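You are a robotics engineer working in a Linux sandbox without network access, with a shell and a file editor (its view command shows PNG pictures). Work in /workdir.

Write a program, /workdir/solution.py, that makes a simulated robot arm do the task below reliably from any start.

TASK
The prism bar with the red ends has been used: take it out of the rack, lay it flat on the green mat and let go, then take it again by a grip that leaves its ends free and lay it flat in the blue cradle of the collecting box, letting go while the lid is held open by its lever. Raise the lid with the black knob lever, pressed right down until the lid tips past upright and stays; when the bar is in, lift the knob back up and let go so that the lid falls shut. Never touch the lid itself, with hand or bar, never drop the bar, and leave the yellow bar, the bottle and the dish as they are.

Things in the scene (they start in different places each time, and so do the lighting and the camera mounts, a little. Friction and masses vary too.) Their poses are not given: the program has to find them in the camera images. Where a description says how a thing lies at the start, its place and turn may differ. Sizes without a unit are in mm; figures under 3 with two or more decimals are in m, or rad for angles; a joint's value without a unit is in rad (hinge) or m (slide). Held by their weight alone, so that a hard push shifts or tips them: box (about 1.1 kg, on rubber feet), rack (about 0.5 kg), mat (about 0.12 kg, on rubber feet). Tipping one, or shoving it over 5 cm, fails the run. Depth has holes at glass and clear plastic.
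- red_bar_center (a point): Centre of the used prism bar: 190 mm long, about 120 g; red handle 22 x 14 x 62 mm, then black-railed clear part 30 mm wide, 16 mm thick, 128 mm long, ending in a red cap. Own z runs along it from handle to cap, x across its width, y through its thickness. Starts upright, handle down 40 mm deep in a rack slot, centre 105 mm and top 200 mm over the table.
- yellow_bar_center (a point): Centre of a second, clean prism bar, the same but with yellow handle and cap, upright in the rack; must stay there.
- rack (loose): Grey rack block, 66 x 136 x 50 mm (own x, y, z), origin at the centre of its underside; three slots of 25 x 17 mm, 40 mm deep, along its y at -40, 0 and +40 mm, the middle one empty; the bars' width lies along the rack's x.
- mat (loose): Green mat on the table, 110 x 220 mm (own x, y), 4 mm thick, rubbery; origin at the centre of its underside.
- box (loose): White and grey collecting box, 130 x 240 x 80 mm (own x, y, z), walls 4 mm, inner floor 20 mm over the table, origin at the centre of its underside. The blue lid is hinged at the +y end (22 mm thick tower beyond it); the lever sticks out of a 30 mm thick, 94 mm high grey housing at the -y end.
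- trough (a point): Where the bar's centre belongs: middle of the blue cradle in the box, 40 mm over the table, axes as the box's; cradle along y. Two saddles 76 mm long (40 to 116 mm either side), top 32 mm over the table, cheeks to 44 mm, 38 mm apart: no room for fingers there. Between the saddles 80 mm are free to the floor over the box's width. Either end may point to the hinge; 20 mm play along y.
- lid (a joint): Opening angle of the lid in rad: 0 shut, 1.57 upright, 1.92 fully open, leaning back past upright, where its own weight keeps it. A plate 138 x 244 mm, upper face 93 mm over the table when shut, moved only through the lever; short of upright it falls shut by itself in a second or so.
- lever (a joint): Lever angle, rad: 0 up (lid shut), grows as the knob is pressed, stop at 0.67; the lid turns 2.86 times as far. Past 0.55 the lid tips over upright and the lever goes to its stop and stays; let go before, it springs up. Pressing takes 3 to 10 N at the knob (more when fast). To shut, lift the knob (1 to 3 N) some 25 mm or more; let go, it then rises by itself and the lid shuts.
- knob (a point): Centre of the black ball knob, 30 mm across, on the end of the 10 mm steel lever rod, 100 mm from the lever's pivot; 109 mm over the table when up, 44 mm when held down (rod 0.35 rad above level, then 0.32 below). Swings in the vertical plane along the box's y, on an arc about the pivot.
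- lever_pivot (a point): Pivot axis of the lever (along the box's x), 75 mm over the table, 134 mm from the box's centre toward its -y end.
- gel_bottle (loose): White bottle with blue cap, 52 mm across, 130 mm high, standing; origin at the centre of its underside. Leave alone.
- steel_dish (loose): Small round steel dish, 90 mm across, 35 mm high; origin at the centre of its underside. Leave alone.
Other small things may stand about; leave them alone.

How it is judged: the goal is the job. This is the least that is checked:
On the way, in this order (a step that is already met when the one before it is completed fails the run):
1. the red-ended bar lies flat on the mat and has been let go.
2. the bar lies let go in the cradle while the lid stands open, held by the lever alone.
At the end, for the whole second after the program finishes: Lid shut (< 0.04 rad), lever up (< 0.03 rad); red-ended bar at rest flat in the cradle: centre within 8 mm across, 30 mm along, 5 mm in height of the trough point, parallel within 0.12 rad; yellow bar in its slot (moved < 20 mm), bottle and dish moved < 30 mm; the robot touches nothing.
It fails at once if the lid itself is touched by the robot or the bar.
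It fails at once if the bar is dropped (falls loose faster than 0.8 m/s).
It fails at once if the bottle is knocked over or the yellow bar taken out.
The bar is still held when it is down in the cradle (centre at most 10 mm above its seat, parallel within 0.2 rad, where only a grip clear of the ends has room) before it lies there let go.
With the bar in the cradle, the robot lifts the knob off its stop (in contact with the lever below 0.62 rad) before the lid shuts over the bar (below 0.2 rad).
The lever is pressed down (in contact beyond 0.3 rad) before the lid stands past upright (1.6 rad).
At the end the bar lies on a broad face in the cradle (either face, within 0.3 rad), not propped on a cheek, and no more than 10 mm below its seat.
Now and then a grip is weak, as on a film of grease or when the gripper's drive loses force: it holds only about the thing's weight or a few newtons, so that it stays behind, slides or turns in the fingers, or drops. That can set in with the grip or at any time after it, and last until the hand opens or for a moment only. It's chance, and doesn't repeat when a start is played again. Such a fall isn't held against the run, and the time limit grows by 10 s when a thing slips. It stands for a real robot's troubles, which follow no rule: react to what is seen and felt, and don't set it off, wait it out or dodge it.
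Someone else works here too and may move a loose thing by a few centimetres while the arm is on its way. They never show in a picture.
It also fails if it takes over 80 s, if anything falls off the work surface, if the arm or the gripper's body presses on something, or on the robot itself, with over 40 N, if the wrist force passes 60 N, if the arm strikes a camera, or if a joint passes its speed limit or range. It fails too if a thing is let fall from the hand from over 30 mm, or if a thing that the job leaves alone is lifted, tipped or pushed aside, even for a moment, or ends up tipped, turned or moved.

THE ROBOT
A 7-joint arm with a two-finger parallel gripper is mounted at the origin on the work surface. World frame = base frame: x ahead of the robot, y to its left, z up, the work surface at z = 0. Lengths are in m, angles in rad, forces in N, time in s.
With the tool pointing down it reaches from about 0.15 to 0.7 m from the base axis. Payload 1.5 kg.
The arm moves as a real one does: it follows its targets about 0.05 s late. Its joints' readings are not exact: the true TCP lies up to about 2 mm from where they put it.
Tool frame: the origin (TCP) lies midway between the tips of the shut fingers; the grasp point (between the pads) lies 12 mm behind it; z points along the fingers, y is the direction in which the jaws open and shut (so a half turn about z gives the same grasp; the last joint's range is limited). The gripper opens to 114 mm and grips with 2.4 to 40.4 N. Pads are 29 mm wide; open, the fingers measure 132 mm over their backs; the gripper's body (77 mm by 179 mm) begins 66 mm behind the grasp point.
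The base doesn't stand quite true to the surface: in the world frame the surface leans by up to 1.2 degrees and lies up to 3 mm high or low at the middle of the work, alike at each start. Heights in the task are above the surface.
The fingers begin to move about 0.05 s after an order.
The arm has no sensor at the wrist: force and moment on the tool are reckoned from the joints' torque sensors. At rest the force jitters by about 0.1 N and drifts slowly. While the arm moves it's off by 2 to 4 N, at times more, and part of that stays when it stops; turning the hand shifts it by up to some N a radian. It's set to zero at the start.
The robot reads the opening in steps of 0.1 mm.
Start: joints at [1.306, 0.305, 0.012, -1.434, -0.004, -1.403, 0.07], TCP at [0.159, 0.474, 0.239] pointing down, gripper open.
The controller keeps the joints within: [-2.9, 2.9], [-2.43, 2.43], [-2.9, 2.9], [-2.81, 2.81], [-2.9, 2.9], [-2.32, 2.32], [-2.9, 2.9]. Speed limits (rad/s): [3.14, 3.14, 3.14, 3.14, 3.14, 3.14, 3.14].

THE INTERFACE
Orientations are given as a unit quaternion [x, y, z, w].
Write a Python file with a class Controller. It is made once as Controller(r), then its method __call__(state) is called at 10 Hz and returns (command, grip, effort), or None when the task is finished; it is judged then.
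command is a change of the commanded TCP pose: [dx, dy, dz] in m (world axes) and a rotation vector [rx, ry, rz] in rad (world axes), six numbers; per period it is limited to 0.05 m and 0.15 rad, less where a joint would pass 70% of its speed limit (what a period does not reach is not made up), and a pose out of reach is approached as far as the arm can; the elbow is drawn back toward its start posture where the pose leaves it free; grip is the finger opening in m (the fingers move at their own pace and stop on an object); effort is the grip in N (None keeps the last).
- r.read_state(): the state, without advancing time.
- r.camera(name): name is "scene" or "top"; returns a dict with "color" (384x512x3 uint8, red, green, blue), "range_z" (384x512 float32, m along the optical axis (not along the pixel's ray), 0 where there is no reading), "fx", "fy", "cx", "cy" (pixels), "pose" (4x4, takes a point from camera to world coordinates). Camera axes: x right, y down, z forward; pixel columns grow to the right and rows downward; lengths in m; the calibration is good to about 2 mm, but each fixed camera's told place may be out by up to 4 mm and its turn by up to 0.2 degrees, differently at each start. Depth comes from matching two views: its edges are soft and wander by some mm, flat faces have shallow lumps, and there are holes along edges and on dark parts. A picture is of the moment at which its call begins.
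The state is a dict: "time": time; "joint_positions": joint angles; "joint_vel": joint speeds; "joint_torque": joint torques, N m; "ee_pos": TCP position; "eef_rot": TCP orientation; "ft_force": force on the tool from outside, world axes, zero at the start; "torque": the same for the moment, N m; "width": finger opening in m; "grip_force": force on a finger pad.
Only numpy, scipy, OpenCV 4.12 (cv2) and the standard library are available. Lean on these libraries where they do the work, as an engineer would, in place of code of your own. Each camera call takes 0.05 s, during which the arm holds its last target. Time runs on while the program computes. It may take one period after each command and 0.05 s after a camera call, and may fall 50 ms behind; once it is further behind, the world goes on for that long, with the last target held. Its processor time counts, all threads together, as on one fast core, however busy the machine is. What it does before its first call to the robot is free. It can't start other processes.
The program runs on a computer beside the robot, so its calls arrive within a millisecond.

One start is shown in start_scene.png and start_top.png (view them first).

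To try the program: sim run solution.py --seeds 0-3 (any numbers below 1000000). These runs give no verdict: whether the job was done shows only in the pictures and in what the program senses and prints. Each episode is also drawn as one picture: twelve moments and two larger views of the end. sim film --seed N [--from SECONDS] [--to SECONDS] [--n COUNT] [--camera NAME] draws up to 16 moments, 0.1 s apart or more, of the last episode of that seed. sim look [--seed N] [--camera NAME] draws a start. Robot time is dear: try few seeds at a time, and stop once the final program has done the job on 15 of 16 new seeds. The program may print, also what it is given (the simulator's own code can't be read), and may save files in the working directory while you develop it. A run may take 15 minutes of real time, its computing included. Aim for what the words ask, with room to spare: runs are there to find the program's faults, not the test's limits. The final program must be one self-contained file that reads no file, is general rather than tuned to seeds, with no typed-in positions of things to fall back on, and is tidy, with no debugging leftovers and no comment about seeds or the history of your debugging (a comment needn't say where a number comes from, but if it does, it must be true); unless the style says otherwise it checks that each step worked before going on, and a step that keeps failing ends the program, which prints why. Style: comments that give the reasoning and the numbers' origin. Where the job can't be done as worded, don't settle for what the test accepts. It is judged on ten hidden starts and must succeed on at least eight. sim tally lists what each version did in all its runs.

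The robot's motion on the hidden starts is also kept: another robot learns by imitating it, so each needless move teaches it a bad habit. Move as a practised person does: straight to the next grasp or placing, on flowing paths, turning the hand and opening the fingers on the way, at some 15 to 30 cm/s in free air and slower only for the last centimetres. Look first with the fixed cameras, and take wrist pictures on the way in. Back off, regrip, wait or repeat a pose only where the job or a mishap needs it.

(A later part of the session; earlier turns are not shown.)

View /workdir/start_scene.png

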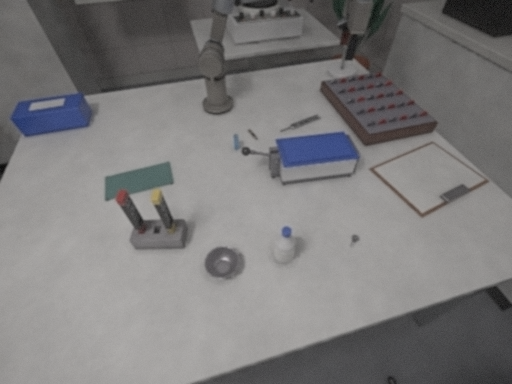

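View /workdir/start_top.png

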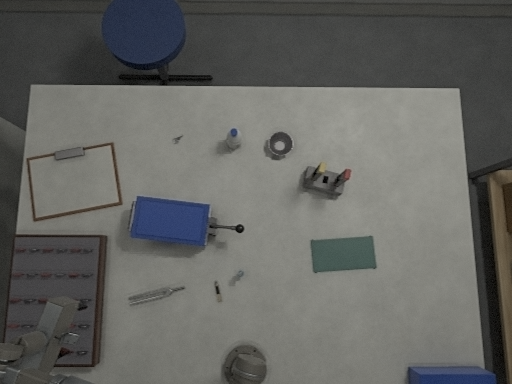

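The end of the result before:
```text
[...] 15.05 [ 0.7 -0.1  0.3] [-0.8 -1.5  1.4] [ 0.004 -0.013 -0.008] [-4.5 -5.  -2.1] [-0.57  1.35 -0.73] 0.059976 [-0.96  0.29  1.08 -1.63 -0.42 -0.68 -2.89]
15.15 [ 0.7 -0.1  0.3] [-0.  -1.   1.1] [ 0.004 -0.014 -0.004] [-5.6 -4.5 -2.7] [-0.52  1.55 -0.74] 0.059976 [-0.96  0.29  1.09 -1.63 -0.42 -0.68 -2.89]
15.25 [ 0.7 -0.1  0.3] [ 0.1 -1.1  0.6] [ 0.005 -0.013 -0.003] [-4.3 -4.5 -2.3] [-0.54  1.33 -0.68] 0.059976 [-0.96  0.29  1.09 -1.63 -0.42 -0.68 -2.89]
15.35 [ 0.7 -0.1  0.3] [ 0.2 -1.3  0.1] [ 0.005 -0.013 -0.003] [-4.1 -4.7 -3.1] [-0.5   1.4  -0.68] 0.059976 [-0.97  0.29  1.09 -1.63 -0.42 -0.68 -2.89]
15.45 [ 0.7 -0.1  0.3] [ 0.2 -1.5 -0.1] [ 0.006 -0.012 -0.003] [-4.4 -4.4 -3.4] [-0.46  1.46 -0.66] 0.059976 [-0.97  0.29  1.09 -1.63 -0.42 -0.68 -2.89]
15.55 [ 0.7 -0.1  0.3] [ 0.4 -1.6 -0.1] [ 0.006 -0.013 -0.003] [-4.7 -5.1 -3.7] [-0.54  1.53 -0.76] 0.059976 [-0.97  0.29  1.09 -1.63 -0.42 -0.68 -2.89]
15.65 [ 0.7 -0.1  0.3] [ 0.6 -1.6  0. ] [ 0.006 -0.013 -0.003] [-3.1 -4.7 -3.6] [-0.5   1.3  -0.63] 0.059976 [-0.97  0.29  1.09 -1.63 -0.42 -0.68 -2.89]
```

View /workdir/pics/film_9_0.png

```bash
cd /workdir; cat > fk.py <<'E'
import pickle,numpy as np,itertools,cv2
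np.set_printoptions(precision=4,suppress=True,linewidth=200)
from scipy.spatial.transform import Rotation as R
L,P=pickle.load(open('data/probe.pkl','rb'))
Q=np.array([l[0]['joint_positions'] for l in L]);X=np.array([l[0]['ee_pos'] for l in L]);RR=R.from_quat([l[0]['eef_rot'] for l in L])
best=[]
for sg in itertools.product((1,-1),repeat=7):
    r=R.identity(len(Q)); fr=[]
    for i in range(7):
        r=r*R.from_euler('zy'[i%2],sg[i]*Q[:,i]); fr.append(r)
    d=r.inv()*RR; best.append(((d*d.mean().inv()).magnitude().mean(),sg,d.mean().as_rotvec(),fr))
best.sort(key=lambda t:t[0])
for b in best[:3]:
    print(b[:3])
    fr=b[3]
    A=np.concatenate([np.tile(np.eye(3),(len(Q),1,1))]+[f.as_matrix() for f in fr],2).reshape(-1,24)
    w=np.linalg.lstsq(A,X.ravel(),rcond=1e-6)[0]; print(w.reshape(-1,3),abs(A@w-X.ravel()).max())
cv2.imwrite('a.png',cv2.resize(np.vstack([np.hstack([p[k]['color'][...,::-1] for p in P[:4]]) for k in (1,2)]),None,fx=1,fy=1))
E
python3 fk.py
```

View /workdir/a.png

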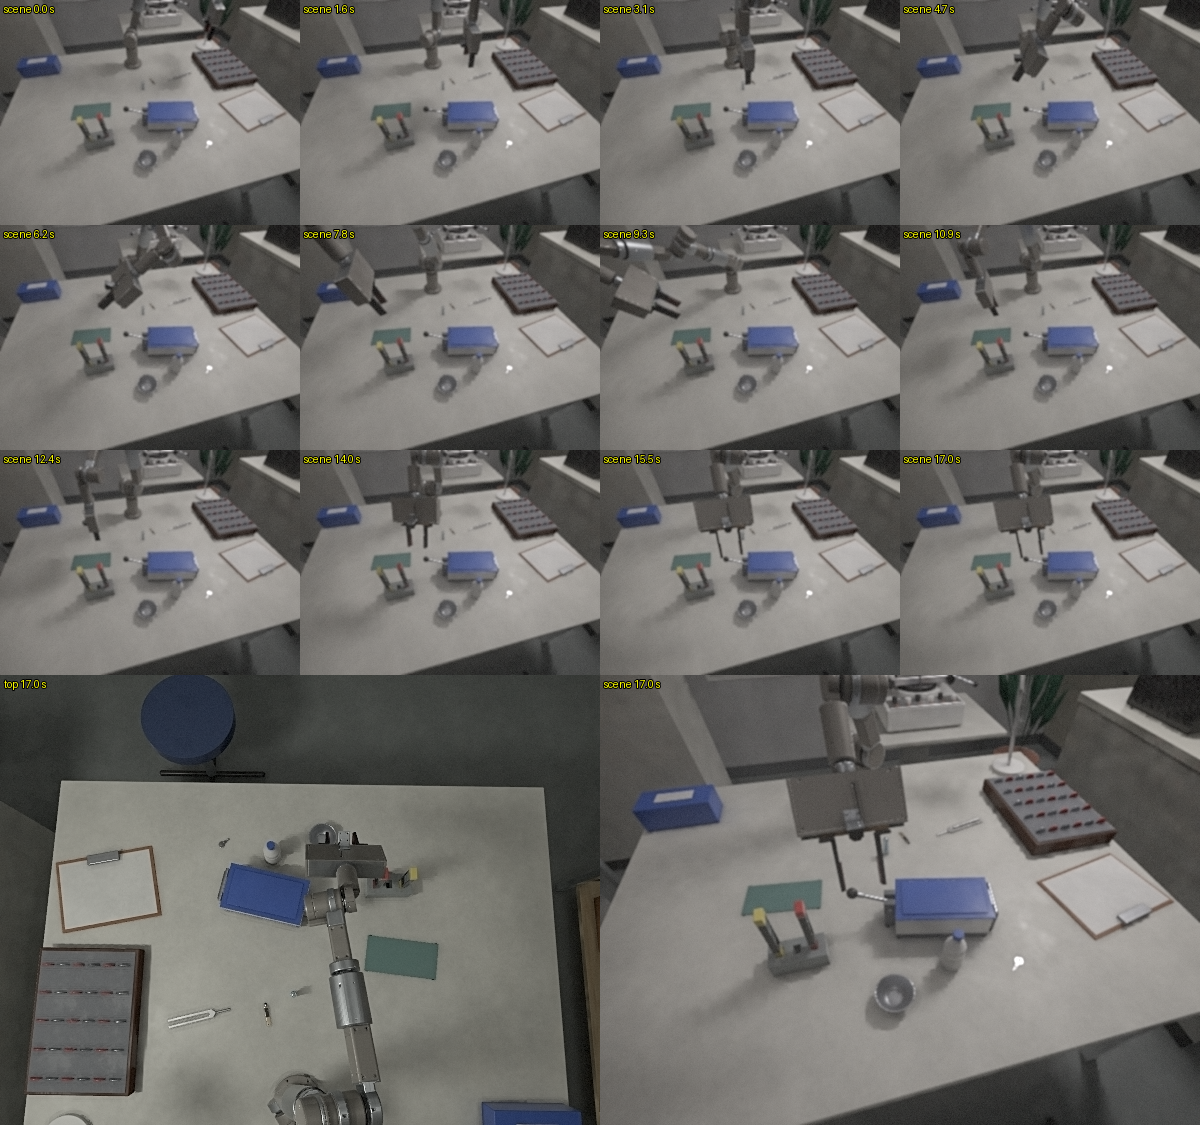

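```text
(np.float64(2.65946830017798e-16), (1, 1, 1, -1, 1, -1, 1), array([0.    , 0.    , 3.1416]))
[[-0.     -0.      0.101 ]
 [-0.      0.0288  0.101 ]
 [ 0.      0.0288  0.2192]
 [ 0.     -0.0281  0.2192]
 [-0.     -0.0281  0.1859]
 [ 0.     -0.0174  0.1859]
 [-0.     -0.0174  0.1597]
 [ 0.     -0.      0.1597]] 8.326672684688674e-16
(np.float64(0.42147669430741236), (1, 1, 1, -1, -1, -1, 1), array([0.286 , 0.046 , 3.0001]))
[[ 0.0156  0.0764  0.0623]
 [ 0.1251  0.0149  0.0623]
 [-0.1532  0.0149  0.1896]
 [ 0.1078 -0.1507  0.1896]
 [ 0.4455 -0.1507  0.1748]
 [-0.4498  0.1131  0.1748]
 [ 0.0511  0.1131  0.1023]
 [ 0.0683  0.0108  0.1023]] 0.04055058194575051
(np.float64(0.5348145974225081), (-1, -1, -1, 1, -1, 1, -1), array([-0.0706, -0.    , -0.038 ]))
[[ 1.1197 -0.1564  0.2278]
 [-0.0179  0.1382  0.2278]
 [-0.0876  0.1382 -0.0804]
 [ 0.2731 -0.1203 -0.0804]
 [ 0.1239 -0.1203  0.1158]
 [ 0.0604 -0.15    0.1158]
 [ 0.3503 -0.15    0.1245]
 [ 0.3444 -0.3291  0.1245]] 0.18343580627537615
```

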